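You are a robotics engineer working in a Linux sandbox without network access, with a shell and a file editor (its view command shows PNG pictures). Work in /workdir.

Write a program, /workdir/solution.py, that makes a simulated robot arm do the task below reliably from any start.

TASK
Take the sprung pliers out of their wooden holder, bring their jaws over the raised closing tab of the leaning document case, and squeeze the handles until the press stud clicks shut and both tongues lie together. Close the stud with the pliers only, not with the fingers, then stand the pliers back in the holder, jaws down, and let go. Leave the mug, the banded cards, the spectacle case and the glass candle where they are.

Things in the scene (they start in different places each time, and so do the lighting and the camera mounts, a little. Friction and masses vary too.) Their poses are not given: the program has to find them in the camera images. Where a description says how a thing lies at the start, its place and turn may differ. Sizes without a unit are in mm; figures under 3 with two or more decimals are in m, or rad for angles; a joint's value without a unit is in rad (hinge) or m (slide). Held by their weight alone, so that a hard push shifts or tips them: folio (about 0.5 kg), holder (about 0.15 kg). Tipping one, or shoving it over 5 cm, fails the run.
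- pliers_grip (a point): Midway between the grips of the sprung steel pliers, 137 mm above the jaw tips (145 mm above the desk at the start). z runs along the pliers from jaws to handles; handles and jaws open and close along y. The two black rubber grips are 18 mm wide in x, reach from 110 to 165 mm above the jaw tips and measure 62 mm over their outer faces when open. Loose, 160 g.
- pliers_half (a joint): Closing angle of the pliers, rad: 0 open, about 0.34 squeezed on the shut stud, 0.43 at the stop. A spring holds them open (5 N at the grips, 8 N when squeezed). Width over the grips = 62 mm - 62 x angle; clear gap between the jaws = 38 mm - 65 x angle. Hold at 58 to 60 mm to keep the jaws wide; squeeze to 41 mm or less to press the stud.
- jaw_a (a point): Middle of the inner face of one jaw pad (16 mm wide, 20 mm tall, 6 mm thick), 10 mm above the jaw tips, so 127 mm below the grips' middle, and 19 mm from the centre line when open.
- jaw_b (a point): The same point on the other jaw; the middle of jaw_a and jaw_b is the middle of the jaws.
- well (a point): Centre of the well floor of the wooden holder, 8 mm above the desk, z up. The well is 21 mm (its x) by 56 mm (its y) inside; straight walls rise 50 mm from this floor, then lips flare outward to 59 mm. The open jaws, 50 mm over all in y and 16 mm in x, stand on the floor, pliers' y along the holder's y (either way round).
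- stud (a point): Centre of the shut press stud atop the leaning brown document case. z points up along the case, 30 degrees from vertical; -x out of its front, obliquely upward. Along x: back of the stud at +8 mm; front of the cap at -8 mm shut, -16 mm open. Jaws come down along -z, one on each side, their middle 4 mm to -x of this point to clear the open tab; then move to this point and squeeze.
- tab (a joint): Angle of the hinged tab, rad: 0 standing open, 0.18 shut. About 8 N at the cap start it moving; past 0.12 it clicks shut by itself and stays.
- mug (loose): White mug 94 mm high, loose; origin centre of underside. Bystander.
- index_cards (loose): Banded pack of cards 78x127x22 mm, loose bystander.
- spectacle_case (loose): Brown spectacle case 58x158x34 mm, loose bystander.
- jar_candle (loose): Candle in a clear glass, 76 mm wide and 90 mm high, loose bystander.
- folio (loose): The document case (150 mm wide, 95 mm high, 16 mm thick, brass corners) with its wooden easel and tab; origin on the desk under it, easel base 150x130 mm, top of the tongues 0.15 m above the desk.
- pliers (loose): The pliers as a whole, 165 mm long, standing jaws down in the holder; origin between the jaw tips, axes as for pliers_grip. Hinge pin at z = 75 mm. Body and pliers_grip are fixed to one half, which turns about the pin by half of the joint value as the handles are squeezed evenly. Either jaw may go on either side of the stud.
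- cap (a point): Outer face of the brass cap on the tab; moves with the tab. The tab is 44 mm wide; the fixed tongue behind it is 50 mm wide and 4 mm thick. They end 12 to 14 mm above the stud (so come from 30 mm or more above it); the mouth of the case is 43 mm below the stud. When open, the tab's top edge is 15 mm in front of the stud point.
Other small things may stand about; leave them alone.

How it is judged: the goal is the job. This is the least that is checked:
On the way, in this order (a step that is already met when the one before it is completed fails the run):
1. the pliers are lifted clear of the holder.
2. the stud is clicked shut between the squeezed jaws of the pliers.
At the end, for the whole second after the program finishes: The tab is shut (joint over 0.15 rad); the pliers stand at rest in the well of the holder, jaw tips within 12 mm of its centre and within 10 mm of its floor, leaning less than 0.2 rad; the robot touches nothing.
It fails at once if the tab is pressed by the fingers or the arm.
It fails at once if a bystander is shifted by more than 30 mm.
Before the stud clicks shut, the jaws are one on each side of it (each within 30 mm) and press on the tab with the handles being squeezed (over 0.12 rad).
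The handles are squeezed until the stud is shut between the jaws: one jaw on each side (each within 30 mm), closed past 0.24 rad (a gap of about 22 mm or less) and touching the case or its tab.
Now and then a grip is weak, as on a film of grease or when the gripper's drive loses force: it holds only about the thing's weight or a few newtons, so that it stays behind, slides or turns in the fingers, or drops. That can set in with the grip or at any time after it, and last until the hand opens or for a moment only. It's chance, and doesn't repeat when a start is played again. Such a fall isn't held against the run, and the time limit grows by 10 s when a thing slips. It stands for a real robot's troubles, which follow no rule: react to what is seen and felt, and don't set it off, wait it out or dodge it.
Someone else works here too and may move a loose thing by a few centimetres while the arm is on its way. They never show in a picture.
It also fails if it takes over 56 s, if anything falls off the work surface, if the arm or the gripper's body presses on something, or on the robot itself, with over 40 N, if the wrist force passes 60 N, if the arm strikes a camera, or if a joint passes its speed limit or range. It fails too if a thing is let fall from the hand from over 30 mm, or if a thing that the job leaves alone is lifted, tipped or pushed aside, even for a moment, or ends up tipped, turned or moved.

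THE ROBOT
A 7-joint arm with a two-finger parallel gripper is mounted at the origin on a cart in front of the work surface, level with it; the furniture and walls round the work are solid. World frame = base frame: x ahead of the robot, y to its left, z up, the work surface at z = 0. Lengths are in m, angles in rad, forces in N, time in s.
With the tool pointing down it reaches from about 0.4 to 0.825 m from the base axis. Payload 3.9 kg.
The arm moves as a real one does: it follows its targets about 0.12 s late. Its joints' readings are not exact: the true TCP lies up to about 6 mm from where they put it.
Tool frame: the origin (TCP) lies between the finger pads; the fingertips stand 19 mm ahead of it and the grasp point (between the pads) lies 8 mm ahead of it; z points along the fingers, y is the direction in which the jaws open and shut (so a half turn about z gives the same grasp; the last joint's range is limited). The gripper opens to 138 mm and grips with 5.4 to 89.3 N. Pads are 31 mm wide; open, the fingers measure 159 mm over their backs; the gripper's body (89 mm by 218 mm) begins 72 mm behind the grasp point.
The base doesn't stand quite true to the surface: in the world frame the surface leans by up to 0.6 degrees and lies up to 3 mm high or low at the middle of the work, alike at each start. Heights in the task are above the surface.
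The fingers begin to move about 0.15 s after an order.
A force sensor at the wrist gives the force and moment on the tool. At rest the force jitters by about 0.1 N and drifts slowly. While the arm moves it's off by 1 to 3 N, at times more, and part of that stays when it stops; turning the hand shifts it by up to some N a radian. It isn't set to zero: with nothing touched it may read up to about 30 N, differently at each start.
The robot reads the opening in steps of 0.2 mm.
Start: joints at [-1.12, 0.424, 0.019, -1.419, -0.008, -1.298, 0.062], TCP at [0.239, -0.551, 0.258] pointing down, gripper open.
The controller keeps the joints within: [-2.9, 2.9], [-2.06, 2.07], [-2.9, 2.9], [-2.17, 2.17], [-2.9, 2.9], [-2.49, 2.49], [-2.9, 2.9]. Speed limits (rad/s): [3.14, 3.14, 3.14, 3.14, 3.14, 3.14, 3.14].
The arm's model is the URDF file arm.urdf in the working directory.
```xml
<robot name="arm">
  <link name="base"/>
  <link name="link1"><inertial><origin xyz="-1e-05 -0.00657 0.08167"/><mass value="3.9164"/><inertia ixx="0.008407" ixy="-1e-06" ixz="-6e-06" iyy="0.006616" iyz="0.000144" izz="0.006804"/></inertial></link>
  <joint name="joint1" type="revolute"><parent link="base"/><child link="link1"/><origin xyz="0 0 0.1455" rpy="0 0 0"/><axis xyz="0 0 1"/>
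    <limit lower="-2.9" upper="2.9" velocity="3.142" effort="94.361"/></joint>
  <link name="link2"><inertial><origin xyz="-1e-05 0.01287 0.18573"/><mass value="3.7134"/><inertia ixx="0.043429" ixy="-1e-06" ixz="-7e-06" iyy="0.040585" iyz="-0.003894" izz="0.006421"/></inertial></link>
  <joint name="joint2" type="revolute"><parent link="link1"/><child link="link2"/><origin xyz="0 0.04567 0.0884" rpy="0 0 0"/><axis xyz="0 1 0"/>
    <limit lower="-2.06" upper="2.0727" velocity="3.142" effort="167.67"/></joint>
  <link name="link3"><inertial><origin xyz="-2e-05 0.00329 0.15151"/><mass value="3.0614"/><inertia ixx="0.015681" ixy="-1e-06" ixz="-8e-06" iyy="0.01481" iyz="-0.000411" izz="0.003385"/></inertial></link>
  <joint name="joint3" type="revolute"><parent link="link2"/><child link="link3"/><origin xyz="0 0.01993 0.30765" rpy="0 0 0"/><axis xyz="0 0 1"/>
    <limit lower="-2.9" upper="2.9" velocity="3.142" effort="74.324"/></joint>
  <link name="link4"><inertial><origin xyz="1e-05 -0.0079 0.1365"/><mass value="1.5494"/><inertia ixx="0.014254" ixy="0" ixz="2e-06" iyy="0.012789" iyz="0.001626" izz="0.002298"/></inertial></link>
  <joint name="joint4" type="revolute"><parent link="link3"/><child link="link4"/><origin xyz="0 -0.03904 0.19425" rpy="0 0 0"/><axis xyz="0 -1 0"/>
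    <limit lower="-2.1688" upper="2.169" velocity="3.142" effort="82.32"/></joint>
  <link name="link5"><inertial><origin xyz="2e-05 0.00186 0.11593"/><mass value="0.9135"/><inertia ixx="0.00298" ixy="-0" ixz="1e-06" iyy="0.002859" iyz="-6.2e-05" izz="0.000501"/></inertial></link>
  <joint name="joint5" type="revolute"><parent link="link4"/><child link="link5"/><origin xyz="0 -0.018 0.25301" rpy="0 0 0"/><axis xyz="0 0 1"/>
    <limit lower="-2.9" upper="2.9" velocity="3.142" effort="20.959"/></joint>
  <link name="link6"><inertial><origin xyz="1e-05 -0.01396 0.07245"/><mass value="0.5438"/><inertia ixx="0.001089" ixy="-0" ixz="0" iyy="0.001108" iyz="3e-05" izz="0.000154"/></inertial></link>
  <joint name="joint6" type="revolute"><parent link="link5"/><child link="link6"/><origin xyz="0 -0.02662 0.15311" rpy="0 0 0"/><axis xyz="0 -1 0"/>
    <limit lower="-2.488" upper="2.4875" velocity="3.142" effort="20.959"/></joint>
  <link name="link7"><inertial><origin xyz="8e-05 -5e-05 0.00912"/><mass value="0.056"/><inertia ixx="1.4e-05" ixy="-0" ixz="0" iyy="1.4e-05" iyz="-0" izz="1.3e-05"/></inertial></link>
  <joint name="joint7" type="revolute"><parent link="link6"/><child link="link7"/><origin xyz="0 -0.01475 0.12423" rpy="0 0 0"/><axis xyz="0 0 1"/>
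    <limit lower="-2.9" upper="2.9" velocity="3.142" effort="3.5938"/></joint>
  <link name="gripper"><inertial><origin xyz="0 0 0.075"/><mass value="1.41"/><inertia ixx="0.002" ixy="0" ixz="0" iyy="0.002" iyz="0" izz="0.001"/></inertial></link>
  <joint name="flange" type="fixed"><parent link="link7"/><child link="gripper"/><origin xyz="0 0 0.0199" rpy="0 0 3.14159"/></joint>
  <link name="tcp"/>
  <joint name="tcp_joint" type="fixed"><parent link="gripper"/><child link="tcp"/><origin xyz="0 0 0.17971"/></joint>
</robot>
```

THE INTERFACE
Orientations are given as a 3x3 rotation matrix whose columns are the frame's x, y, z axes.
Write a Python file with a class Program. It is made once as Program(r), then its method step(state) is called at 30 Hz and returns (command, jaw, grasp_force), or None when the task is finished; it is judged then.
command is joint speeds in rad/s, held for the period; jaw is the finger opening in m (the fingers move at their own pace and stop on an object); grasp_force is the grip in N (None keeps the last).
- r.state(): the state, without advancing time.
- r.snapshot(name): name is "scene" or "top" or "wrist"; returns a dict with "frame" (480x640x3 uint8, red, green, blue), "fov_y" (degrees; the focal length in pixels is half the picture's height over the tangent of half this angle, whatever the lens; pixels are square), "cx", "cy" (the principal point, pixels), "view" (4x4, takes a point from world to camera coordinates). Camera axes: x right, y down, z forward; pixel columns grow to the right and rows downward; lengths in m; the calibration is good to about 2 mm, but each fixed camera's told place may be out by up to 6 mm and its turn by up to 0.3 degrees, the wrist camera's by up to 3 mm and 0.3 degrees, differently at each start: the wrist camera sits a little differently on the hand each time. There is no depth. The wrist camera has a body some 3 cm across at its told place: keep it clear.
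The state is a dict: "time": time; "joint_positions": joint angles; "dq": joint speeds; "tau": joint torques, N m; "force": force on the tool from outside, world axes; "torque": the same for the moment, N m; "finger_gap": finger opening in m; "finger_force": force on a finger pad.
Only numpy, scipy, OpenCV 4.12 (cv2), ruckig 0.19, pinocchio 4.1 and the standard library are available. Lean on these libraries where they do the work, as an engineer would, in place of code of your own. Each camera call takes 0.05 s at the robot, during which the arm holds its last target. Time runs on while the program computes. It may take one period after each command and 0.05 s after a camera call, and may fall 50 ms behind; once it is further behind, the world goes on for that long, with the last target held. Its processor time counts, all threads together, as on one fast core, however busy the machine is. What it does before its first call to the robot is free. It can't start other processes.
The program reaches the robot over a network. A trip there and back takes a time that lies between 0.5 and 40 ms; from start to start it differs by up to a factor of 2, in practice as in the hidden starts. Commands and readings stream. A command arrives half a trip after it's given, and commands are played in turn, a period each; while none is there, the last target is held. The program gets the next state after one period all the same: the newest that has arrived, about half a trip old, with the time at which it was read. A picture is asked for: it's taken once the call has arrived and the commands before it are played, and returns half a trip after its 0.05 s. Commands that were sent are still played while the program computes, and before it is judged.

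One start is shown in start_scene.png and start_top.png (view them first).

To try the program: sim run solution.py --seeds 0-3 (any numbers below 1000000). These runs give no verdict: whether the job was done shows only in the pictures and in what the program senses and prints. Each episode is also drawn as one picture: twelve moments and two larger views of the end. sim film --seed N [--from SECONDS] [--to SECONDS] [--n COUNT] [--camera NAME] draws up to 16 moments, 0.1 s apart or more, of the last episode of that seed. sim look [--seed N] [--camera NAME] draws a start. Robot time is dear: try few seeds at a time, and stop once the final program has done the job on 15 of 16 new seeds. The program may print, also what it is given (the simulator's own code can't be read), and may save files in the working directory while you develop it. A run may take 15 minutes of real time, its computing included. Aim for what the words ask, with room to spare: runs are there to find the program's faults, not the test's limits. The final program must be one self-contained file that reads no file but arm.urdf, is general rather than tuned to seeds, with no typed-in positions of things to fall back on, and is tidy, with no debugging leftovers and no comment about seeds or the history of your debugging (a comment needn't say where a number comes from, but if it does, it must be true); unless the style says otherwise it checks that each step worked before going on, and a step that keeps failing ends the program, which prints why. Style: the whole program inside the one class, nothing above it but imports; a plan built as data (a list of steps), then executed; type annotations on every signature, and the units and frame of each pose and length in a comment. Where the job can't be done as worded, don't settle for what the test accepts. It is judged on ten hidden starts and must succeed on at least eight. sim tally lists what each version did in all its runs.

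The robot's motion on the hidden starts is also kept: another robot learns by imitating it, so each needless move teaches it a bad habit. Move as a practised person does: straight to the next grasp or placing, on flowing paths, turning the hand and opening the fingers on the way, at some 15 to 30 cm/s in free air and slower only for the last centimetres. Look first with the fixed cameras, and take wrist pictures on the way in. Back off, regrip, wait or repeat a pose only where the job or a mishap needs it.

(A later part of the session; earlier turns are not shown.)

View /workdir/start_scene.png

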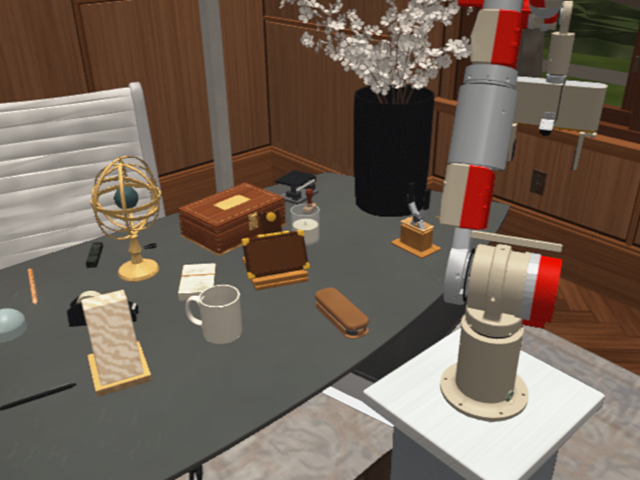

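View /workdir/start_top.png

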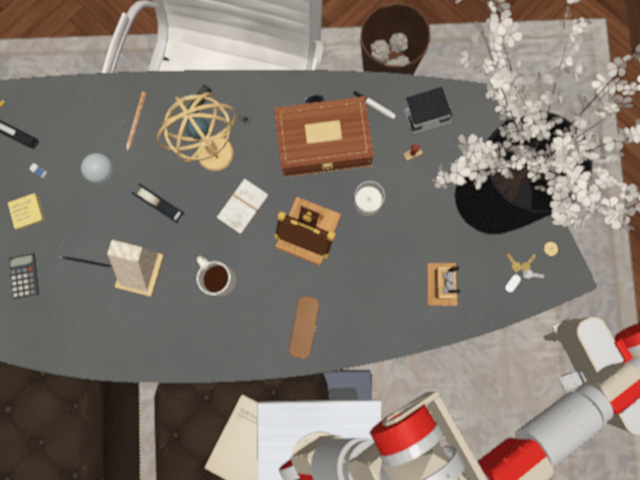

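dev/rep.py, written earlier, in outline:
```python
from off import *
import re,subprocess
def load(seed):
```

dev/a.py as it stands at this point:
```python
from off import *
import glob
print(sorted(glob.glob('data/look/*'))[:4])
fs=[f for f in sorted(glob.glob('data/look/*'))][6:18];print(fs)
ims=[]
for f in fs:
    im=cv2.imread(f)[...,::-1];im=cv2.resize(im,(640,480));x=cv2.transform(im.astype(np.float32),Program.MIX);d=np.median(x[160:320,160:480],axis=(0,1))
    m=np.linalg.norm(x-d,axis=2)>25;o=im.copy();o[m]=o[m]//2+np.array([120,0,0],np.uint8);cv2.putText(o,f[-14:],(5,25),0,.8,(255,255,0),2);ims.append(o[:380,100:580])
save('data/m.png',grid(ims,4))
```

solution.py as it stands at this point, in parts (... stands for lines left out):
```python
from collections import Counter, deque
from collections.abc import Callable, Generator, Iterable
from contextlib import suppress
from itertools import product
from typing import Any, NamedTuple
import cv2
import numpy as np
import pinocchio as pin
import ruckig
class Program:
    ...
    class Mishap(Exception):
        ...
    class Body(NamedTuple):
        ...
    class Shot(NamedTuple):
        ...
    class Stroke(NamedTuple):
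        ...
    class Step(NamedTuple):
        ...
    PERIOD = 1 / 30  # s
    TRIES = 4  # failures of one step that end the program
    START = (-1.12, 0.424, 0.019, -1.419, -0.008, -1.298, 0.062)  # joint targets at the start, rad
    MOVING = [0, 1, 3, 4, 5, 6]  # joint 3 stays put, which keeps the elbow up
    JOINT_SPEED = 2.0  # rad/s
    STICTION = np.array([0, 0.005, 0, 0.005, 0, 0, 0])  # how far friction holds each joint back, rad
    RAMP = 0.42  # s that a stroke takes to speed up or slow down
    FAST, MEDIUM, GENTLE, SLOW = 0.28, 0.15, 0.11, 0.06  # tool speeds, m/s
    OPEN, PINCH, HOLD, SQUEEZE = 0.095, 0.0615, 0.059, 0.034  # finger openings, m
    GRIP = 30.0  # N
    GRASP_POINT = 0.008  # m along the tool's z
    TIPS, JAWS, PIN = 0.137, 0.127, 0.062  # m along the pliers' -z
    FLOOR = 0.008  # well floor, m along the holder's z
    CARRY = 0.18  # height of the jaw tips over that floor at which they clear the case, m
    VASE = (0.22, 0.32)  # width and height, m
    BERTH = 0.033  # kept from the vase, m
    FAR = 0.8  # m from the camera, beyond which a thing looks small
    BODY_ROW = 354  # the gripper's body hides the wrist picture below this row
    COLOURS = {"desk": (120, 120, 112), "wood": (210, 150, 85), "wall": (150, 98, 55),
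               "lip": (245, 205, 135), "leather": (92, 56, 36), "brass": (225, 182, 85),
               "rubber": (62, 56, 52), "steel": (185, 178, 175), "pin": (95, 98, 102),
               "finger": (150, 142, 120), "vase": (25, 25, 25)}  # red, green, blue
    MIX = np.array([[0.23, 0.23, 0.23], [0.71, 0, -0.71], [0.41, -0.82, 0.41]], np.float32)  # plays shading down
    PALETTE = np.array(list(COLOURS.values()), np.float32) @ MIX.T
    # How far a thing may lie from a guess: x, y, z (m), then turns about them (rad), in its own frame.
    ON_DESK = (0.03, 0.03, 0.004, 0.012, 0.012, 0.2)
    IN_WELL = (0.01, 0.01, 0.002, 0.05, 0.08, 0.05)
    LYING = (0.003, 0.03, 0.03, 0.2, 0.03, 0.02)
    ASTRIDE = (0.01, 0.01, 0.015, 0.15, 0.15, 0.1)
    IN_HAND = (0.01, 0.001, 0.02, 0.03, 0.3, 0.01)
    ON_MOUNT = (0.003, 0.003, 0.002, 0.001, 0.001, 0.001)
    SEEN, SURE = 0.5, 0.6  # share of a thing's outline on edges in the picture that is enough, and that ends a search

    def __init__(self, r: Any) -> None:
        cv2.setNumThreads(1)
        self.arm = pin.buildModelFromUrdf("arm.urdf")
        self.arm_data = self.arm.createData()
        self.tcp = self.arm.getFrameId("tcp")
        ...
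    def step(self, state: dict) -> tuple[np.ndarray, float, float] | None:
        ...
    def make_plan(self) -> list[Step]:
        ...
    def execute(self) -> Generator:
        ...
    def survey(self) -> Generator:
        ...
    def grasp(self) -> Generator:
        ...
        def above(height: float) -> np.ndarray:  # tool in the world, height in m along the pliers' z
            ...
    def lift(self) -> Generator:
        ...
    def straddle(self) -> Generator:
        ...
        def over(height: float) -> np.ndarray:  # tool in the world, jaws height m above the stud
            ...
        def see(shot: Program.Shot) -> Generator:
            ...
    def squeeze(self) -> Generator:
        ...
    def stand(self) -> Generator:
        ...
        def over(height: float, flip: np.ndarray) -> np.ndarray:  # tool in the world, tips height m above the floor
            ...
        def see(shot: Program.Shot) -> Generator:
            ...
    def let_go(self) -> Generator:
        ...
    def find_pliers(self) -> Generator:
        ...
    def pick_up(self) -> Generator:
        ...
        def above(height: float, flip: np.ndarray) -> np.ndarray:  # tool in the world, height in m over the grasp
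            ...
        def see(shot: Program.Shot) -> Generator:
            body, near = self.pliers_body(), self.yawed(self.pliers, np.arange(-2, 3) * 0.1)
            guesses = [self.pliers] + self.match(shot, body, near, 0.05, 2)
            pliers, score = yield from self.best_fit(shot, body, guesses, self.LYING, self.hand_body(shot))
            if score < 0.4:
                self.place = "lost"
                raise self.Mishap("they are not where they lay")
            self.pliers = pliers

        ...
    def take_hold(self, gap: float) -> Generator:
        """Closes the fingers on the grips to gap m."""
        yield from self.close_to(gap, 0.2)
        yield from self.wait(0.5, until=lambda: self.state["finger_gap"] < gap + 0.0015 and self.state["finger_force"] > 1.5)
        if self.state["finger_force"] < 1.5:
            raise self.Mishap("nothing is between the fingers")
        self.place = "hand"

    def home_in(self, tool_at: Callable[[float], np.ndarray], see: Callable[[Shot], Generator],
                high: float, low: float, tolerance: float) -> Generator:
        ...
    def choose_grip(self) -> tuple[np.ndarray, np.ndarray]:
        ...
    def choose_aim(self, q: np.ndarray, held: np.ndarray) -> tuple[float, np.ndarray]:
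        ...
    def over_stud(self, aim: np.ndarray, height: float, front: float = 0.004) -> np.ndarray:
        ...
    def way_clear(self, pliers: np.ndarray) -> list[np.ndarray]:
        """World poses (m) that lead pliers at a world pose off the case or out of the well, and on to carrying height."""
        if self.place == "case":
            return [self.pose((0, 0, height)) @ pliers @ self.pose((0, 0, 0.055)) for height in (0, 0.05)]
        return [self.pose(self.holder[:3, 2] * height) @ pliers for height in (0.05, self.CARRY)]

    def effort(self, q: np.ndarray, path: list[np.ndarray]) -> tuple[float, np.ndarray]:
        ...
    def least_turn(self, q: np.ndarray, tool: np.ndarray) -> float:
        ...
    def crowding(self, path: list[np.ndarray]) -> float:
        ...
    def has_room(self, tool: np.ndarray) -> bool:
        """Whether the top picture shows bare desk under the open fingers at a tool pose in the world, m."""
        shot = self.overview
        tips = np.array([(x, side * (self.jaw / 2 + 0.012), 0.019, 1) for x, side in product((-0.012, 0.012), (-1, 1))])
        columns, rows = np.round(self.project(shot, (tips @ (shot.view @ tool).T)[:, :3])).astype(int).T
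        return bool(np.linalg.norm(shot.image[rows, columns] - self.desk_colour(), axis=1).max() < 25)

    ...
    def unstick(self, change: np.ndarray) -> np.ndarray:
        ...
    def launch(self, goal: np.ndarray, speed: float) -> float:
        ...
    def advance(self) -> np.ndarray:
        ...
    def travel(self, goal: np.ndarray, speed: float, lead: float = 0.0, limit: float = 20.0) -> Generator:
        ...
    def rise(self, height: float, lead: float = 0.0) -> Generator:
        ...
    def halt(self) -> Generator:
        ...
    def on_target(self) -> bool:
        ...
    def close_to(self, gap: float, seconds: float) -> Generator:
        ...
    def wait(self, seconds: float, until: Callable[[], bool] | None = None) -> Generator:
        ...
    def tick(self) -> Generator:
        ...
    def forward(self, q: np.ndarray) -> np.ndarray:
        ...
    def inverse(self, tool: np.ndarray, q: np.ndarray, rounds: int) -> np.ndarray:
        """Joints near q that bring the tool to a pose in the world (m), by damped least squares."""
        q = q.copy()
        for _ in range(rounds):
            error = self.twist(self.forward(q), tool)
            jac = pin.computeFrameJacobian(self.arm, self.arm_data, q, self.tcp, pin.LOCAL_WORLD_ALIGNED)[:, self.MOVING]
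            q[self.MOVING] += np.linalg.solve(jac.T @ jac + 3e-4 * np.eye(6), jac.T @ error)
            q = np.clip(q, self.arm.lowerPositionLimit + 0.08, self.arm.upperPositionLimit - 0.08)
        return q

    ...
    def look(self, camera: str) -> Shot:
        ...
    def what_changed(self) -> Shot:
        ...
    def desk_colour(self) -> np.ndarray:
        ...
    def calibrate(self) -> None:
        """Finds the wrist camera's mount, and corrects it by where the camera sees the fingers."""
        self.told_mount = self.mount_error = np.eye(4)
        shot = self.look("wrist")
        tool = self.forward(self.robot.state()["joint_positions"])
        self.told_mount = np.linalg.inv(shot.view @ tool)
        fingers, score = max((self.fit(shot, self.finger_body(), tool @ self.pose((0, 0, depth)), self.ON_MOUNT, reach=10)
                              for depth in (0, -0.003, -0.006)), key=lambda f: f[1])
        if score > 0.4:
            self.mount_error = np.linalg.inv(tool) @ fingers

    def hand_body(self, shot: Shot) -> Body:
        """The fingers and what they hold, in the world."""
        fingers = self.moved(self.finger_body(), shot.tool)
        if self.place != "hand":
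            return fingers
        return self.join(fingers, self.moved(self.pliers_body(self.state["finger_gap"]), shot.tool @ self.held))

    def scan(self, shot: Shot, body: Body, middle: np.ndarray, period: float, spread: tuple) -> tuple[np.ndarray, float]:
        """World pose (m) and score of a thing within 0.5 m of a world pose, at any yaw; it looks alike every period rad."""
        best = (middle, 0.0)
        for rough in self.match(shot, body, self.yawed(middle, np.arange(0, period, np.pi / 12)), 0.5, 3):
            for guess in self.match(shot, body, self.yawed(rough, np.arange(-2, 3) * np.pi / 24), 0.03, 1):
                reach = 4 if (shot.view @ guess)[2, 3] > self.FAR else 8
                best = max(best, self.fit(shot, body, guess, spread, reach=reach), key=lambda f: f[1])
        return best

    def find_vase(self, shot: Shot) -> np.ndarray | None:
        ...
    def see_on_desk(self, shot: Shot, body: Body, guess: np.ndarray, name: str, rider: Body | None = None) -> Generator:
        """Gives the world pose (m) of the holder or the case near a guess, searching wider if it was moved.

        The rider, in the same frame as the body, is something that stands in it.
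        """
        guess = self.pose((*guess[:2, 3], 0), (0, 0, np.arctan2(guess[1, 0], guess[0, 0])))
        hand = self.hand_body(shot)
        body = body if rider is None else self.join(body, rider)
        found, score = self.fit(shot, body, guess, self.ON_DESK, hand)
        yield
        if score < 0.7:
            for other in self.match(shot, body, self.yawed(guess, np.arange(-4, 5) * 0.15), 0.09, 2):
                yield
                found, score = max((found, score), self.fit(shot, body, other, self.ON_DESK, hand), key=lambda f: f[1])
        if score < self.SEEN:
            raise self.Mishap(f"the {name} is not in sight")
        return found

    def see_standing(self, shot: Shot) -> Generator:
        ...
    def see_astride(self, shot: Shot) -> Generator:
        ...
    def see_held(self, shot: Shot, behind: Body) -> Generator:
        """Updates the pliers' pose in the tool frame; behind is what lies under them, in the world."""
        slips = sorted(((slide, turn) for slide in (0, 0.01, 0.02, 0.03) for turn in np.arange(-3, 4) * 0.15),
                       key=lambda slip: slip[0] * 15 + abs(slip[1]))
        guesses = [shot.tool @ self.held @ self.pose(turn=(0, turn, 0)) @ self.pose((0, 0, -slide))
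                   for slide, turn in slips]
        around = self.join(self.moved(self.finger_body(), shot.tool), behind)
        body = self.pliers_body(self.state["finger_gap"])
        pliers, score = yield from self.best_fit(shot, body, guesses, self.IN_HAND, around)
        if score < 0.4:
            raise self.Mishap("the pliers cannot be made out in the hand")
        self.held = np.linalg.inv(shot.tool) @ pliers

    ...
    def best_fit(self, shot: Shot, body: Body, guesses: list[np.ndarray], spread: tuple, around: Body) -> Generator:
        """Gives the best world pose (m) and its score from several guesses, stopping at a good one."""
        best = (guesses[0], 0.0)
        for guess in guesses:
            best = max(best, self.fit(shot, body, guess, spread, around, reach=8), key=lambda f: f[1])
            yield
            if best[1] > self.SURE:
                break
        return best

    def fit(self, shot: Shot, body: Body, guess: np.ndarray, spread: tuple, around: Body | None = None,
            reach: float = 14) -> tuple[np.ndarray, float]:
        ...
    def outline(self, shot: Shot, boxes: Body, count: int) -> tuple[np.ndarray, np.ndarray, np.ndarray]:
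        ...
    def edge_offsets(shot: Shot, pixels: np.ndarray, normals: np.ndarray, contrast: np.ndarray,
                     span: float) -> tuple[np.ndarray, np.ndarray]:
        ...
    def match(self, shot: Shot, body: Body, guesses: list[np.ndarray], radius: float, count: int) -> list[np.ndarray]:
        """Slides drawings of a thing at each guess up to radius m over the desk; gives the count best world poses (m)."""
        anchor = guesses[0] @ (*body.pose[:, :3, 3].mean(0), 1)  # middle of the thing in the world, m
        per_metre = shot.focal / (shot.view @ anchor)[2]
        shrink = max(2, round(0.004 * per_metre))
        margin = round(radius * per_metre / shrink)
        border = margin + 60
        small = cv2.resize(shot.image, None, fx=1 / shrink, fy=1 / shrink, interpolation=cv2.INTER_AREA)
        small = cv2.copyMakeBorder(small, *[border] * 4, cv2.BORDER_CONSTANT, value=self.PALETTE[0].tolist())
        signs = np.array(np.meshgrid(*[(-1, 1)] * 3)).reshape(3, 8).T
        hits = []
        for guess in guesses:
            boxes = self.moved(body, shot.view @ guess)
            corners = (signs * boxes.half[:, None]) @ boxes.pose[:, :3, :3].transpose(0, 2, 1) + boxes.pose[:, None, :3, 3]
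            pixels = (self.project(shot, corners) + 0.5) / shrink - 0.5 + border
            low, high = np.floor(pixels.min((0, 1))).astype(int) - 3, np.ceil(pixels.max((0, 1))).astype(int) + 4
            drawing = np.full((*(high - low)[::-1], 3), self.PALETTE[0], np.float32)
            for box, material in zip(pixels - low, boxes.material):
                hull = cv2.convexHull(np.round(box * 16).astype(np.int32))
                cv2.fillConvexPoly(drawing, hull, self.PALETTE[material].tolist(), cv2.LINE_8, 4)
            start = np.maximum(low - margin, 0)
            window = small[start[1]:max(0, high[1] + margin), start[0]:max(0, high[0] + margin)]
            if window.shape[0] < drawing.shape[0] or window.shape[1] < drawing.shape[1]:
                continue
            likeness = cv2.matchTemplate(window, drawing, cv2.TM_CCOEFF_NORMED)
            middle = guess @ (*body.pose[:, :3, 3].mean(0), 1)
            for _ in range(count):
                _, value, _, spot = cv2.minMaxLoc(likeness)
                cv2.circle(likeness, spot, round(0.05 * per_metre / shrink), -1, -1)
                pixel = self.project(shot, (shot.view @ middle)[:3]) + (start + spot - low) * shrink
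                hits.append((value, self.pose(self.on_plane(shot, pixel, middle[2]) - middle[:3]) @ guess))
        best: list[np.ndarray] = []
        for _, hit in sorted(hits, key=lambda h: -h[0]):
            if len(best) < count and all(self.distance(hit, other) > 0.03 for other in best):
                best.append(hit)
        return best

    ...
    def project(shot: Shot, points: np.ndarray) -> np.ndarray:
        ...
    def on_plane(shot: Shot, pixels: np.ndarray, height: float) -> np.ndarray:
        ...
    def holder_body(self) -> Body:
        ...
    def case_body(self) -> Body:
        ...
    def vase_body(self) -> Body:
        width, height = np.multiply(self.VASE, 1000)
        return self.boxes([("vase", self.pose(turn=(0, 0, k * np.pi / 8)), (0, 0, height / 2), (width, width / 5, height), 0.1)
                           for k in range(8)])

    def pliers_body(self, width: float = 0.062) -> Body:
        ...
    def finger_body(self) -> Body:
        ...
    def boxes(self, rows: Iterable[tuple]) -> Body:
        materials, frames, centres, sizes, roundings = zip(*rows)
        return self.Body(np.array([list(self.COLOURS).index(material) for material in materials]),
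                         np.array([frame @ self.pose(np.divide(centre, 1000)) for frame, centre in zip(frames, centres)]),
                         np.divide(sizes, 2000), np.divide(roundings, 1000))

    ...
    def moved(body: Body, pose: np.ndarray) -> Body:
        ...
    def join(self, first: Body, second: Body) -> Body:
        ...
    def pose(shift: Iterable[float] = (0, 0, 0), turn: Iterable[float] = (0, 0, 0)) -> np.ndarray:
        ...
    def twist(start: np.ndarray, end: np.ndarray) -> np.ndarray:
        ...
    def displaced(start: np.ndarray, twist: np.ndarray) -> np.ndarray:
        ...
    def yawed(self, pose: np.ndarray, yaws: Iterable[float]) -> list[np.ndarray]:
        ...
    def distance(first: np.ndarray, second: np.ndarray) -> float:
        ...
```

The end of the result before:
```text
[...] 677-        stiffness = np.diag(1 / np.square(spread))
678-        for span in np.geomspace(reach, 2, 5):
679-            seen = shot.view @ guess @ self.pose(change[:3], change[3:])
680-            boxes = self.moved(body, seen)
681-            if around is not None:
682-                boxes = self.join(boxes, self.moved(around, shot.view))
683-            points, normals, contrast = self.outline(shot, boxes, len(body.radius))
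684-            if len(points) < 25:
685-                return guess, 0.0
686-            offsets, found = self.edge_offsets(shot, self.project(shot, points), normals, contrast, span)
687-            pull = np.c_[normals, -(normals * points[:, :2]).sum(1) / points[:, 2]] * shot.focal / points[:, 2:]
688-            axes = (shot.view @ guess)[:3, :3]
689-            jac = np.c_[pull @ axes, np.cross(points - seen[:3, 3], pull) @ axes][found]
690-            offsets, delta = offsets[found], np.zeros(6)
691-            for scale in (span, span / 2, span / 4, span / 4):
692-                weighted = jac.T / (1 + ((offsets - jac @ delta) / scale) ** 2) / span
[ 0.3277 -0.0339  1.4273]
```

```bash
cd /workdir && python3 - <<'E'
import sys,glob; sys.path.insert(0,'dev')
from rep import *
p=Program(R());first=[];wrong=[]
for f in sorted(glob.glob('data/runs/*.pkl')):
    fh=open(f,'rb');G=[]
    while 1:
        try:x=pickle.load(fh)
        except Exception:break
        if x[0]=='shot':G.append([])
        if x[0]=='fit' and x[3]==p.IN_HAND:G[-1].append(x)
    for g in G:
        if g:
            first.append(g[0][6]);b=max(g,key=lambda x:x[6])
            wrong+=[(round(x[6],2),round(p.distance(x[5]@p.pose((0,0,-.127)),b[5]@p.pose((0,0,-.127)))*1e3)) for x in g if p.distance(x[5]@p.pose((0,0,-.127)),b[5]@p.pose((0,0,-.127)))>.003]
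print(len(first),np.sort(first)[:14].round(2));print(sorted(wrong)[::-1][:14])
E
```

```text
112 [0.29 0.46 0.59 0.65 0.66 0.68 0.68 0.68 0.68 0.68 0.69 0.69 0.69 0.69]
[(np.float64(0.46), 10), (np.float64(0.29), 28), (np.float64(0.29), 27), (np.float64(0.28), 13), (np.float64(0.24), 59), (np.float64(0.24), 15), (np.float64(0.22), 60), (np.float64(0.21), 60), (np.float64(0.21), 39), (np.float64(0.2), 38), (np.float64(0.17), 44), (np.float64(0.17), 41), (np.float64(0.16), 50), (np.float64(0.16), 40)]
```

```bash
cd /workdir && python3 - <<'E'
s=open('solution.py').read()
def rep(a,b):
    global s
    assert s.count(a)==1,a
    s=s.replace(a,b)
rep("SEEN, SURE = 0.5, 0.6  # share of a thing's outline on edges in the picture that is enough, and that ends a search",
    "GLIMPSED, SEEN, CLEAR = 0.4, 0.52, 0.7  # scores: the share of a thing's outline that lies on edges in the picture")
rep("best[1] > self.SURE","best[1] > self.SEEN")
s=s.replace("score < 0.4:","score < self.GLIMPSED:").replace("score > 0.4:","score > self.GLIMPSED:").replace("score < 0.7:","score < self.CLEAR:")
rep("""until=lambda: self.state["finger_gap"] < gap + 0.0015 and self.state["finger_force"] > 1.5)""",
    """until=lambda: self.state["finger_gap"] < gap + 0.0015
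                             and self.state["finger_force"] > 1.5)""")
rep("World poses (m) that lead pliers at a world pose off the case or out of the well, and on to carrying height.","World poses (m) that lead pliers from a world pose off the case or out of the well, to carrying height.")
rep("""pin.LOCAL_WORLD_ALIGNED)[:, self.MOVING]
""","""pin.LOCAL_WORLD_ALIGNED)
            jac = jac[:, self.MOVING]
""")
rep("""        fingers, score = max((self.fit(shot, self.finger_body(), tool @ self.pose((0, 0, depth)), self.ON_MOUNT, reach=10)
                              for depth in (0, -0.003, -0.006)), key=lambda f: f[1])
""","""        fits = [self.fit(shot, self.finger_body(), tool @ self.pose((0, 0, depth)), self.ON_MOUNT, reach=10)
                for depth in (0, -0.003, -0.006)]
        fingers, score = max(fits, key=lambda f: f[1])
""")
rep("""period: float, spread: tuple) -> tuple[np.ndarray, float]:
        \"\"\"World pose (m) and score of a thing within 0.5 m of a world pose, at any yaw; it looks alike every period rad.\"\"\"""",
"""period: float,
             spread: tuple) -> tuple[np.ndarray, float]:
        \"\"\"World pose (m) and score of a thing up to 0.5 m from a world pose; it looks alike every period rad of yaw.\"\"\"""")
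rep("Slides drawings of a thing at each guess up to radius m over the desk; gives the count best world poses (m).","Slides a drawing of each guess up to radius m over the desk; gives the count best world poses (m).")
rep("""            corners = (signs * boxes.half[:, None]) @ boxes.pose[:, :3, :3].transpose(0, 2, 1) + boxes.pose[:, None, :3, 3]
""","""            corners = np.einsum("bij,cj,bj->bci", boxes.pose[:, :3, :3], signs, boxes.half) + boxes.pose[:, None, :3, 3]
""")
rep("""        return self.boxes([("vase", self.pose(turn=(0, 0, k * np.pi / 8)), (0, 0, height / 2), (width, width / 5, height), 0.1)
                           for k in range(8)])""","""        return self.boxes([("vase", turned, (0, 0, height / 2), (width, width / 5, height), 0.1)
                           for turned in self.yawed(np.eye(4), np.arange(8) * np.pi / 8)])""")
rep("""        return self.Body(np.array([list(self.COLOURS).index(material) for material in materials]),
                         np.array([frame @ self.pose(np.divide(centre, 1000)) for frame, centre in zip(frames, centres)]),
""","""        poses = [frame @ self.pose(np.divide(centre, 1000)) for frame, centre in zip(frames, centres)]
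        return self.Body(np.array([list(self.COLOURS).index(material) for material in materials]), np.array(poses),
""")
rep("""        columns, rows = np.round(self.project(shot, (tips @ (shot.view @ tool).T)[:, :3])).astype(int).T
        return bool(np.linalg.norm(shot.image[rows, columns] - self.desk_colour(), axis=1).max() < 25)
""","""        pixels = self.project(shot, (tips @ (shot.view @ tool).T)[:, :3]).astype(np.float32)
        colours = cv2.remap(shot.image, pixels[None], None, cv2.INTER_LINEAR)[0]
        return bool(np.linalg.norm(colours - self.desk_colour(), axis=1).max() < 25)
""")
rep("""        tips = np.array([(x, side * (self.jaw / 2 + 0.012), 0.019, 1) for x, side in product((-0.012, 0.012), (-1, 1))])
""","""        back = self.jaw / 2 + 0.012  # of each finger, m along the tool's y
        tips = np.array(list(product((-0.012, 0.012), (-back, back), (0.019,), (1,))))  # tool frame, m
""")
open('solution.py','w').write(s)
E
awk 'length>120{print FILENAME":"NR": "$0}' solution.py; sed -n 1,445p solution.py
```

```text
from collections import Counter, deque
from collections.abc import Callable, Generator, Iterable
from contextlib import suppress
from itertools import product
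from typing import Any, NamedTuple

import cv2
import numpy as np
import pinocchio as pin
import ruckig


class Program:
    """Shuts the press stud of the document case with the pliers and puts the pliers back.

    Things are found by fitting box models to the edges in the pictures. The hand moves in
    overlapping straight strokes, so corners and corrections blend into one path. The plan is a
    list of steps; a step that fails raises Mishap, and the plan is built anew from what is known.

    Units: m, rad, N, s, unless a comment says otherwise. A pose is a 4x4 matrix. Frames:
      world   the robot's base
      tool    the TCP; z along the fingers, y the closing direction
      pliers  midway between the grips; z from jaws to handles, y the closing direction
      holder  on the desk under the middle of the well; z up, y along the well
      case    on the desk under the middle of the easel; z up, -x out of its front
      stud    centre of the shut stud; z up along the case, -x out of its front
    """

    class Mishap(Exception):
        """A step found that it did not work."""

    class Body(NamedTuple):
        """A thing made of rounded boxes."""
        material: np.ndarray  # index into COLOURS
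        pose: np.ndarray  # each box in the thing's frame, m
        half: np.ndarray  # half sizes along each box's axes, m
        radius: np.ndarray  # rounding of the edges, m

    class Shot(NamedTuple):
        """A picture and its camera."""
        image: np.ndarray  # colours mixed by MIX
        focal: float  # pixels
        centre: np.ndarray  # principal point, pixels
        view: np.ndarray  # world to camera, m
        tool: np.ndarray  # tool in the world, m (of use for wrist pictures only)

    class Stroke(NamedTuple):
        """A straight move of the tool."""
        twist: np.ndarray  # shift (m) and rotation vector (rad), world axes
        profile: ruckig.Trajectory  # share done over time
        start: float  # s, on the motion clock

    class Step(NamedTuple):
        name: str
        action: Callable[[], Generator]

    PERIOD = 1 / 30  # s
    TRIES = 4  # failures of one step that end the program
    START = (-1.12, 0.424, 0.019, -1.419, -0.008, -1.298, 0.062)  # joint targets at the start, rad
    MOVING = [0, 1, 3, 4, 5, 6]  # joint 3 stays put, which keeps the elbow up
    JOINT_SPEED = 2.0  # rad/s
    STICTION = np.array([0, 0.005, 0, 0.005, 0, 0, 0])  # how far friction holds each joint back, rad
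    RAMP = 0.42  # s that a stroke takes to speed up or slow down
    FAST, MEDIUM, GENTLE, SLOW = 0.28, 0.15, 0.11, 0.06  # tool speeds, m/s

    OPEN, PINCH, HOLD, SQUEEZE = 0.095, 0.0615, 0.059, 0.034  # finger openings, m
    GRIP = 30.0  # N
    GRASP_POINT = 0.008  # m along the tool's z
    TIPS, JAWS, PIN = 0.137, 0.127, 0.062  # m along the pliers' -z
    FLOOR = 0.008  # well floor, m along the holder's z
    CARRY = 0.18  # height of the jaw tips over that floor at which they clear the case, m
    VASE = (0.22, 0.32)  # width and height, m
    BERTH = 0.033  # kept from the vase, m
    FAR = 0.8  # m from the camera, beyond which a thing looks small
    BODY_ROW = 354  # the gripper's body hides the wrist picture below this row

    COLOURS = {"desk": (120, 120, 112), "wood": (210, 150, 85), "wall": (150, 98, 55),
               "lip": (245, 205, 135), "leather": (92, 56, 36), "brass": (225, 182, 85),
               "rubber": (62, 56, 52), "steel": (185, 178, 175), "pin": (95, 98, 102),
               "finger": (150, 142, 120), "vase": (25, 25, 25)}  # red, green, blue
    MIX = np.array([[0.23, 0.23, 0.23], [0.71, 0, -0.71], [0.41, -0.82, 0.41]], np.float32)  # plays shading down
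    PALETTE = np.array(list(COLOURS.values()), np.float32) @ MIX.T

    # How far a thing may lie from a guess: x, y, z (m), then turns about them (rad), in its own frame.
    ON_DESK = (0.03, 0.03, 0.004, 0.012, 0.012, 0.2)
    IN_WELL = (0.01, 0.01, 0.002, 0.05, 0.08, 0.05)
    LYING = (0.003, 0.03, 0.03, 0.2, 0.03, 0.02)
    ASTRIDE = (0.01, 0.01, 0.015, 0.15, 0.15, 0.1)
    IN_HAND = (0.01, 0.001, 0.02, 0.03, 0.3, 0.01)
    ON_MOUNT = (0.003, 0.003, 0.002, 0.001, 0.001, 0.001)
    GLIMPSED, SEEN, CLEAR = 0.4, 0.52, 0.7  # scores: the share of a thing's outline that lies on edges in the picture

    def __init__(self, r: Any) -> None:
        cv2.setNumThreads(1)
        self.arm = pin.buildModelFromUrdf("arm.urdf")
        self.arm_data = self.arm.createData()
        self.tcp = self.arm.getFrameId("tcp")
        self.stud = self.pose((0.0212, 0, 0.1367), (0, np.pi / 6, 0))  # stud in the case frame, m
        self.standing = self.pose((0, 0, self.FLOOR + self.TIPS))  # pliers in the holder frame, m
        self.lying = self.pose((0, 0, 0.009), (0, -np.pi / 2, 0))  # pliers flat on the desk at the world origin, m
        self.square_grip = self.pose((0, 0, self.GRASP_POINT), (np.pi, 0, 0))  # pliers in the tool frame, m
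        self.flips = (np.eye(4), self.pose(turn=(0, 0, np.pi)))  # half turns about z
        self.hull = np.array([(*point, 1) for point in (  # of the gripper's body and the wrist camera, tool frame, m
            *product((-0.04, 0, 0.04), np.linspace(-0.109, 0.109, 7), np.linspace(-0.064, -0.16, 5)),
            *product((0.085,), (0, 0.04), (-0.14, -0.18)))])

        self.robot = r
        self.state = r.state()
        self.forces = deque([self.state["force"]], maxlen=12)  # latest wrist forces, N, world axes
        self.q = np.array(self.START)  # commanded joints, rad
        self.heading, self.settled = np.zeros(7), np.zeros(7)  # each joint's last direction, and a lagging copy
        self.base = self.goal = self.forward(self.q)  # tool in the world before and after the strokes, m
        self.strokes: list[Program.Stroke] = []
        self.clock, self.rate = 0.0, 1.0  # motion clock, s, and how fast it runs
        self.jaw = self.OPEN  # commanded finger opening, m

        self.told_mount = np.eye(4)  # wrist camera in the tool frame as told, m
        self.mount_error = np.eye(4)  # where the tool frame appears through that mount, m
        self.holder = self.case = self.pliers = np.eye(4)  # in the world, m; set by survey
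        self.vase: np.ndarray | None = None  # in the world, m
        self.overview: Program.Shot | None = None  # the top picture at the start
        self.grip = self.held = self.square_grip  # pliers in the tool frame as grasped and as last seen, m
        self.way_out: list[np.ndarray] = []  # pliers in the world, m: the path clear of what they are in
        self.place = "unknown"  # of the pliers: unknown, holder, hand, case, desk or lost
        self.shut = self.regrip = False
        self.task = self.execute()

    def step(self, state: dict) -> tuple[np.ndarray, float, float] | None:
        self.state = state
        self.forces.append(state["force"])
        try:
            next(self.task)
        except StopIteration:
            return None
        change = self.inverse(self.advance(), self.q, 3) - self.q
        change /= max(1.0, np.abs(change).max() / (self.JOINT_SPEED * self.PERIOD))
        self.q = self.q + change
        return (change + self.unstick(change)) / self.PERIOD, self.jaw, self.GRIP

    # ---------------------------------------------------------------- the plan

    def make_plan(self) -> list[Step]:
        """The steps that are left, given where the pliers are and whether the stud is shut."""
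        survey = self.Step("find the holder and the case", self.survey)
        find = self.Step("find the pliers", self.find_pliers)
        pick_up = self.Step("pick the pliers off the desk", self.pick_up)
        grasp = self.Step("grasp the pliers", self.grasp)
        lift = self.Step("draw the pliers clear", self.lift)
        close = [lift, self.Step("bring the jaws over the tab", self.straddle),
                 self.Step("squeeze the stud shut", self.squeeze)]
        put_back = [lift, self.Step("stand the pliers in the holder", self.stand), self.Step("let go", self.let_go)]
        job = put_back if self.shut else close + put_back
        return {"unknown": [survey, grasp] + job,
                "holder": [] if self.shut else [grasp] + job,
                "hand": put_back if self.regrip else job,
                "case": [grasp] + job,
                "desk": [pick_up] + put_back,
                "lost": [find]}[self.place]

    def execute(self) -> Generator:
        plan, failures = self.make_plan(), Counter()
        while plan:
            step = plan.pop(0)
            try:
                yield from step.action()
            except self.Mishap as why:
                failures[step.name] += 1
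                print(f"{self.state['time']:.1f} s: could not {step.name}: {why}")
                yield from self.halt()
                if failures[step.name] >= self.TRIES:
                    print(f"Giving up: '{step.name}' failed {self.TRIES} times.")
                    return
                plan = []
            plan = plan or self.make_plan()
        print(f"{self.state['time']:.1f} s: the stud is shut and the pliers stand in the holder.")

    def survey(self) -> Generator:
        """Finds the holder, the case and the tall vase, which the hand must keep off, from above."""
        self.calibrate()
        top = self.look("top")
        loaded = self.join(self.holder_body(), self.moved(self.pliers_body(), self.standing))
        middle = self.pose((0.6, 0, 0))  # of the arm's reach, m in the world
        self.holder, holder_score = self.scan(top, loaded, middle, np.pi, self.ON_DESK)
        self.case, case_score = self.scan(top, self.case_body(), middle, 2 * np.pi, self.ON_DESK)
        if min(holder_score, case_score) < self.SEEN:
            raise self.Mishap("they are not both in sight")
        self.vase, self.overview = self.find_vase(top), top
        self.pliers, self.place = self.holder @ self.standing, "holder"
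        yield

    def grasp(self) -> Generator:
        """Comes down on the grips and takes hold with the jaws still wide."""
        self.jaw = self.OPEN
        flip, grip = self.choose_grip()

        def above(height: float) -> np.ndarray:  # tool in the world, height in m along the pliers' z
            return self.pliers @ self.pose((0, 0, height)) @ flip @ np.linalg.inv(grip)

        if self.goal[2, 3] < above(0.045)[2, 3]:
            yield from self.rise(above(0.07)[2, 3] - self.goal[2, 3], lead=0.2)
        see = self.see_astride if self.place == "case" else self.see_standing
        yield from self.home_in(above, see, 0.08, 0.04, 0.012)
        yield from self.travel(above(0), self.GENTLE, lead=0.15, limit=10.0)
        way_out = self.way_clear(self.pliers @ flip)
        yield from self.take_hold(self.HOLD)
        self.held = self.grip = grip
        self.way_out, self.regrip = way_out, False

    def lift(self) -> Generator:
        """Takes the pliers out the way they went in; the next stroke blends in once they are clear."""
        ahead = [pose for pose in self.way_out if pose[2, 3] > (self.goal @ self.held)[2, 3] + 0.002]
        for pose in ahead[:-1]:
            yield from self.travel(pose @ np.linalg.inv(self.held), self.GENTLE, lead=0.35)
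        for pose in ahead[-1:]:
            yield from self.travel(pose @ np.linalg.inv(self.held), self.FAST, lead=self.RAMP)
        self.way_out = []

    def straddle(self) -> Generator:
        """Carries the pliers to the case and lowers one jaw on each side of the open tab."""
        aim = self.choose_aim(self.q, self.held)[1]

        def over(height: float) -> np.ndarray:  # tool in the world, jaws height m above the stud
            return self.over_stud(aim, height) @ np.linalg.inv(self.held)

        def see(shot: Program.Shot) -> Generator:
            self.case = yield from self.see_on_desk(shot, self.case_body(), self.case, "case")
            self.way_out = [self.over_stud(aim, 0.035, 0), self.over_stud(aim, 0.07, 0)]
            yield from self.see_held(shot, self.moved(self.case_body(), self.case))
            slip = self.twist(self.grip, self.held)
            self.regrip = np.linalg.norm(slip[:3]) > 0.012 or np.linalg.norm(slip[3:]) > 0.25
            if self.regrip:
                raise self.Mishap("the pliers have slipped in the fingers")

        yield from self.home_in(over, see, 0.07, 0.034, 0.005)
        yield from self.wait(0.8, until=self.on_target)
        yield from self.travel(over(0), self.SLOW, lead=0.1, limit=5.0)
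        self.launch(self.over_stud(aim, 0, 0) @ np.linalg.inv(self.held), self.SLOW)

    def squeeze(self) -> Generator:
        """Squeezes until the jaws stop on the shut stud, then opens them again."""
        yield from self.close_to(self.SQUEEZE, 0.4)
        yield from self.wait(0.8, until=lambda: self.state["finger_force"] > 0.9 * self.GRIP
                             and self.state["finger_gap"] < 0.046)
        gap, force = self.state["finger_gap"], self.state["finger_force"]
        self.jaw = self.HOLD
        yield from self.wait(0.6, until=lambda: self.state["finger_gap"] > gap + 0.003)
        self.regrip = gap > 0.046 or force < 0.7 * self.GRIP
        self.shut = not self.regrip and gap > 0.037  # narrower, and the jaws have missed the stud
        if not self.shut:
            raise self.Mishap(f"the fingers stopped at {gap * 1000:.0f} mm with {force:.0f} N")

    def stand(self) -> Generator:
        """Carries the pliers to the holder and lowers them to the floor of the well."""
        def over(height: float, flip: np.ndarray) -> np.ndarray:  # tool in the world, tips height m above the floor
            return self.holder @ self.pose((0, 0, height)) @ self.standing @ flip @ np.linalg.inv(self.held)

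        def see(shot: Program.Shot) -> Generator:
            self.holder = yield from self.see_on_desk(shot, self.holder_body(), self.holder, "holder")
            self.pliers = self.holder @ self.standing @ flip
            self.way_out = self.way_clear(self.pliers)
            yield from self.see_held(shot, self.moved(self.holder_body(), self.holder))

        flip = min(self.flips, key=lambda f: self.effort(self.q, [over(self.CARRY, f), over(0, f)])[0])
        yield from self.home_in(lambda height: over(height, flip), see, self.CARRY, 0.072, 0.005)
        yield from self.travel(over(0.025, flip), self.GENTLE, lead=self.RAMP, limit=6.0)
        yield from self.travel(over(0.0015, flip), self.SLOW)

    def let_go(self) -> Generator:
        """Opens the hand, lifts it off the grips and checks that the pliers stand in the well."""
        self.jaw, self.way_out = self.OPEN, []
        self.place = "lost"  # until they are seen
        yield from self.wait(0.6, until=lambda: self.state["finger_gap"] > 0.07)
        yield from self.rise(0.06)
        yield from self.see_standing(self.look("wrist"))
        self.place = "holder"

    def find_pliers(self) -> Generator:
        """After a loss, looks for the pliers in the holder, astride the case and on the desk."""
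        self.jaw, self.way_out = self.OPEN, []
        jaws = self.goal @ self.held @ self.pose((0, 0, -self.JAWS))
        for place, thing, height, see in (("holder", self.holder, 0.23, self.see_standing),
                                          ("case", self.case, 0.31, self.see_astride)):  # of the tool, m in the world
            if np.linalg.norm((jaws - thing)[:2, 3]) < 0.07:
                yield from self.rise(max(0.0, height - self.goal[2, 3]))
                yield from self.wait(0.3)
                with suppress(self.Mishap):
                    yield from see(self.look("wrist"))
                    self.place = place
                    return
        spot = self.pose((*jaws[:2, 3], 0)) @ self.lying
        yield from self.rise(max(0.0, 0.3 - self.goal[2, 3]))
        yield from self.wait(0.5)
        self.pliers, score = self.scan(self.look("wrist"), self.pliers_body(), spot, 2 * np.pi, self.LYING)
        if score < self.SEEN:
            aside = self.pose((0, 0, 0.05)) @ self.forward(self.START)  # out of the top camera's way
            yield from self.travel(aside, self.FAST)
            self.pliers, score = self.scan(self.what_changed(), self.pliers_body(), spot, 2 * np.pi, self.LYING)
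        if score < self.SEEN:
            raise self.Mishap("they are not in the holder, astride the case or flat on the desk")
        self.place = "desk"

    def pick_up(self) -> Generator:
        """Pinches the lying pliers lightly by the ends of their grips, so that they swing jaws down as they rise."""
        def above(height: float, flip: np.ndarray) -> np.ndarray:  # tool in the world, height in m over the grasp
            return self.pose((0, 0, height)) @ self.pliers @ self.pose((0.018, 0, 0.028), (0, -np.pi / 2, 0)) @ flip

        def see(shot: Program.Shot) -> Generator:
            body, near = self.pliers_body(), self.yawed(self.pliers, np.arange(-2, 3) * 0.1)
            guesses = [self.pliers] + self.match(shot, body, near, 0.05, 2)
            pliers, score = yield from self.best_fit(shot, body, guesses, self.LYING, self.hand_body(shot))
            if score < self.GLIMPSED:
                self.place = "lost"
                raise self.Mishap("they are not where they lay")
            self.pliers = pliers

        self.jaw = 0.076
        flip = min(self.flips, key=lambda f: self.effort(self.q, [above(0.2, f), above(0, f)])[0])
        if not self.has_room(above(0, flip)):
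            raise self.Mishap("there is no room for the fingers")
        yield from self.rise(max(0.0, 0.2 - self.goal[2, 3]), lead=0.2)
        yield from self.home_in(lambda height: above(height, flip), see, 0.2, 0.15, 0.01)
        yield from self.travel(above(0.02, flip), self.GENTLE, lead=self.RAMP, limit=10.0)
        yield from self.travel(above(0, flip), self.SLOW, limit=10.0)
        yield from self.take_hold(self.PINCH)
        self.held = self.square_grip @ self.pose((0, 0, -0.028))
        self.way_out, self.regrip = [above(height, flip) @ self.held for height in (0.17, 0.33)], True

    def take_hold(self, gap: float) -> Generator:
        """Closes the fingers on the grips to gap m."""
        yield from self.close_to(gap, 0.2)
        yield from self.wait(0.5, until=lambda: self.state["finger_gap"] < gap + 0.0015
                             and self.state["finger_force"] > 1.5)
        if self.state["finger_force"] < 1.5:
            raise self.Mishap("nothing is between the fingers")
        self.place = "hand"

    def home_in(self, tool_at: Callable[[float], np.ndarray], see: Callable[[Shot], Generator],
                high: float, low: float, tolerance: float) -> Generator:
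        """Flies to a height over a target and sinks to a lower one, looking until a look moves it under tolerance.

        tool_at gives the tool in the world at a height, see updates the target from a picture; all in m.
        """
        yield from self.travel(tool_at(high), self.FAST, lead=0.35)
        yield from see(self.look("wrist"))
        if self.distance(self.goal, tool_at(high)) > 0.02:
            yield from self.travel(tool_at(high), self.FAST, lead=0.2)
        for _ in range(self.TRIES):
            yield from self.travel(tool_at(low), min(self.FAST, 0.06 + 1.6 * (high - low)), lead=0.3, limit=10.0)
            yield from see(self.look("wrist"))
            if self.distance(self.goal, tool_at(low)) < tolerance:
                self.launch(tool_at(low), self.GENTLE)
                return
        raise self.Mishap("the target does not hold still")

    # ---------------------------------------------------------------- choosing poses

    def choose_grip(self) -> tuple[np.ndarray, np.ndarray]:
        """The flip of the standing pliers, and their pose in the tool frame (m), that suit the whole job best."""
        options = []
        for tilt, flip in product((0.0, 0.2, -0.2), self.flips):
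            grip = self.square_grip @ self.pose(turn=(0, tilt, 0))
            path = [self.pliers @ self.pose((0, 0, 0.08)), self.pliers, self.way_clear(self.pliers)[-1]]
            cost, q = self.effort(self.q, [pliers @ flip @ np.linalg.inv(grip) for pliers in path])
            options.append((cost + 10 * abs(tilt) + self.choose_aim(q, grip)[0], flip, grip))
        return min(options, key=lambda option: option[0])[1:]

    def choose_aim(self, q: np.ndarray, held: np.ndarray) -> tuple[float, np.ndarray]:
        """The effort of going to the stud from joints q, and the pliers in the stud frame there (m).

        held is the pliers in the tool frame, m. Either jaw may go in front. The pliers leave the stud's z,
        toward the upright or to one side, only as far as the arm's reach and the vase demand.
        """
        best = (np.inf, np.eye(4))
        for upright, side in sorted(product((0, 0.07, 0.14, 0.2), (0, 0.15, -0.15, 0.3, -0.3)),
                                    key=lambda lean: lean[0] + abs(lean[1])):
            price = 5 * (upright + abs(side))
            for turn in (np.pi / 2, -np.pi / 2):
                aim = self.pose(turn=(side, -upright, 0)) @ self.pose((0, 0, self.JAWS), (0, 0, turn))
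                path = [self.over_stud(aim, height) @ np.linalg.inv(held) for height in (0.07, 0.035, 0)]
                if price + self.crowding(path) < best[0] - self.least_turn(q, path[0]):
                    best = min(best, (price + self.effort(q, path)[0], aim), key=lambda option: option[0])
        return best

    def over_stud(self, aim: np.ndarray, height: float, front: float = 0.004) -> np.ndarray:
        """The pliers in the world (m), front m along the stud's -x from their aim and raised by height m.

        They rise along their own length until the jaws are off the tongues, then straight up.
        """
        along = min(height, 0.035)
        return (self.pose((0, 0, height - along)) @ self.case @ self.stud @ self.pose((-front, 0, 0))
                @ aim @ self.pose((0, 0, along)))

    def way_clear(self, pliers: np.ndarray) -> list[np.ndarray]:
        """World poses (m) that lead pliers from a world pose off the case or out of the well, to carrying height."""
        if self.place == "case":
            return [self.pose((0, 0, height)) @ pliers @ self.pose((0, 0, 0.055)) for height in (0, 0.05)]
        return [self.pose(self.holder[:3, 2] * height) @ pliers for height in (0.05, self.CARRY)]

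    def effort(self, q: np.ndarray, path: list[np.ndarray]) -> tuple[float, np.ndarray]:
        """The cost of strokes from joints q through tool poses in the world (m), and the joints at their end.

        It is the joint travel (rad) of the first stroke, plus fines for being out of reach or near the vase.
        """
        start = self.forward(q)
        twist = self.twist(start, path[0])
        lead_in = [self.displaced(start, twist * share) for share in (0.25, 0.5, 0.75)]
        cost, end = self.crowding(lead_in[1:] + path), q
        for tool in lead_in:
            end = self.inverse(tool, end, 2)
        for tool in path:
            end = self.inverse(tool, end, 4)
            cost += 1000 * np.abs(self.twist(self.forward(end), tool)).max()
            cost += 30 * (max(0.0, end[3] + 0.5) + max(0.0, abs(end[6]) - 2.6))  # straight elbow, wound-up wrist
            cost += np.linalg.norm(end - q) * (tool is path[0])
        return float(cost), end

    def least_turn(self, q: np.ndarray, tool: np.ndarray) -> float:
        """A lower bound on the joint travel (rad) from joints q to a tool pose in the world."""
        return 0.5 * float(np.linalg.norm(self.twist(self.forward(q), tool)[3:]))

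    def crowding(self, path: list[np.ndarray]) -> float:
        """A fine for the gripper's body or the wrist camera coming near the vase at tool poses in the world (m)."""
        if self.vase is None:
            return 0.0
        points = (np.array(path) @ self.hull.T)[:, :3] - self.vase[:3, 3:]
        beside = np.hypot(points[:, 0], points[:, 1]) - self.VASE[0] / 2
        over = points[:, 2] - self.VASE[1]
        gap = np.where((beside > 0) & (over > 0), np.hypot(beside, over), np.maximum(beside, over))
        return 400 * max(0.0, self.BERTH - gap.min())

    def has_room(self, tool: np.ndarray) -> bool:
        """Whether the top picture shows bare desk under the open fingers at a tool pose in the world, m."""
        shot = self.overview
        back = self.jaw / 2 + 0.012  # of each finger, m along the tool's y
        tips = np.array(list(product((-0.012, 0.012), (-back, back), (0.019,), (1,))))  # tool frame, m
        pixels = self.project(shot, (tips @ (shot.view @ tool).T)[:, :3]).astype(np.float32)
        colours = cv2.remap(shot.image, pixels[None], None, cv2.INTER_LINEAR)[0]
        return bool(np.linalg.norm(colours - self.desk_colour(), axis=1).max() < 25)

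    # ---------------------------------------------------------------- moving

    def unstick(self, change: np.ndarray) -> np.ndarray:
        """Extra joint travel (rad) for this period that makes up for friction when a joint turns back."""
        before = self.heading - self.settled
        self.heading = np.clip(self.heading + change / 0.002, -1, 1)
```

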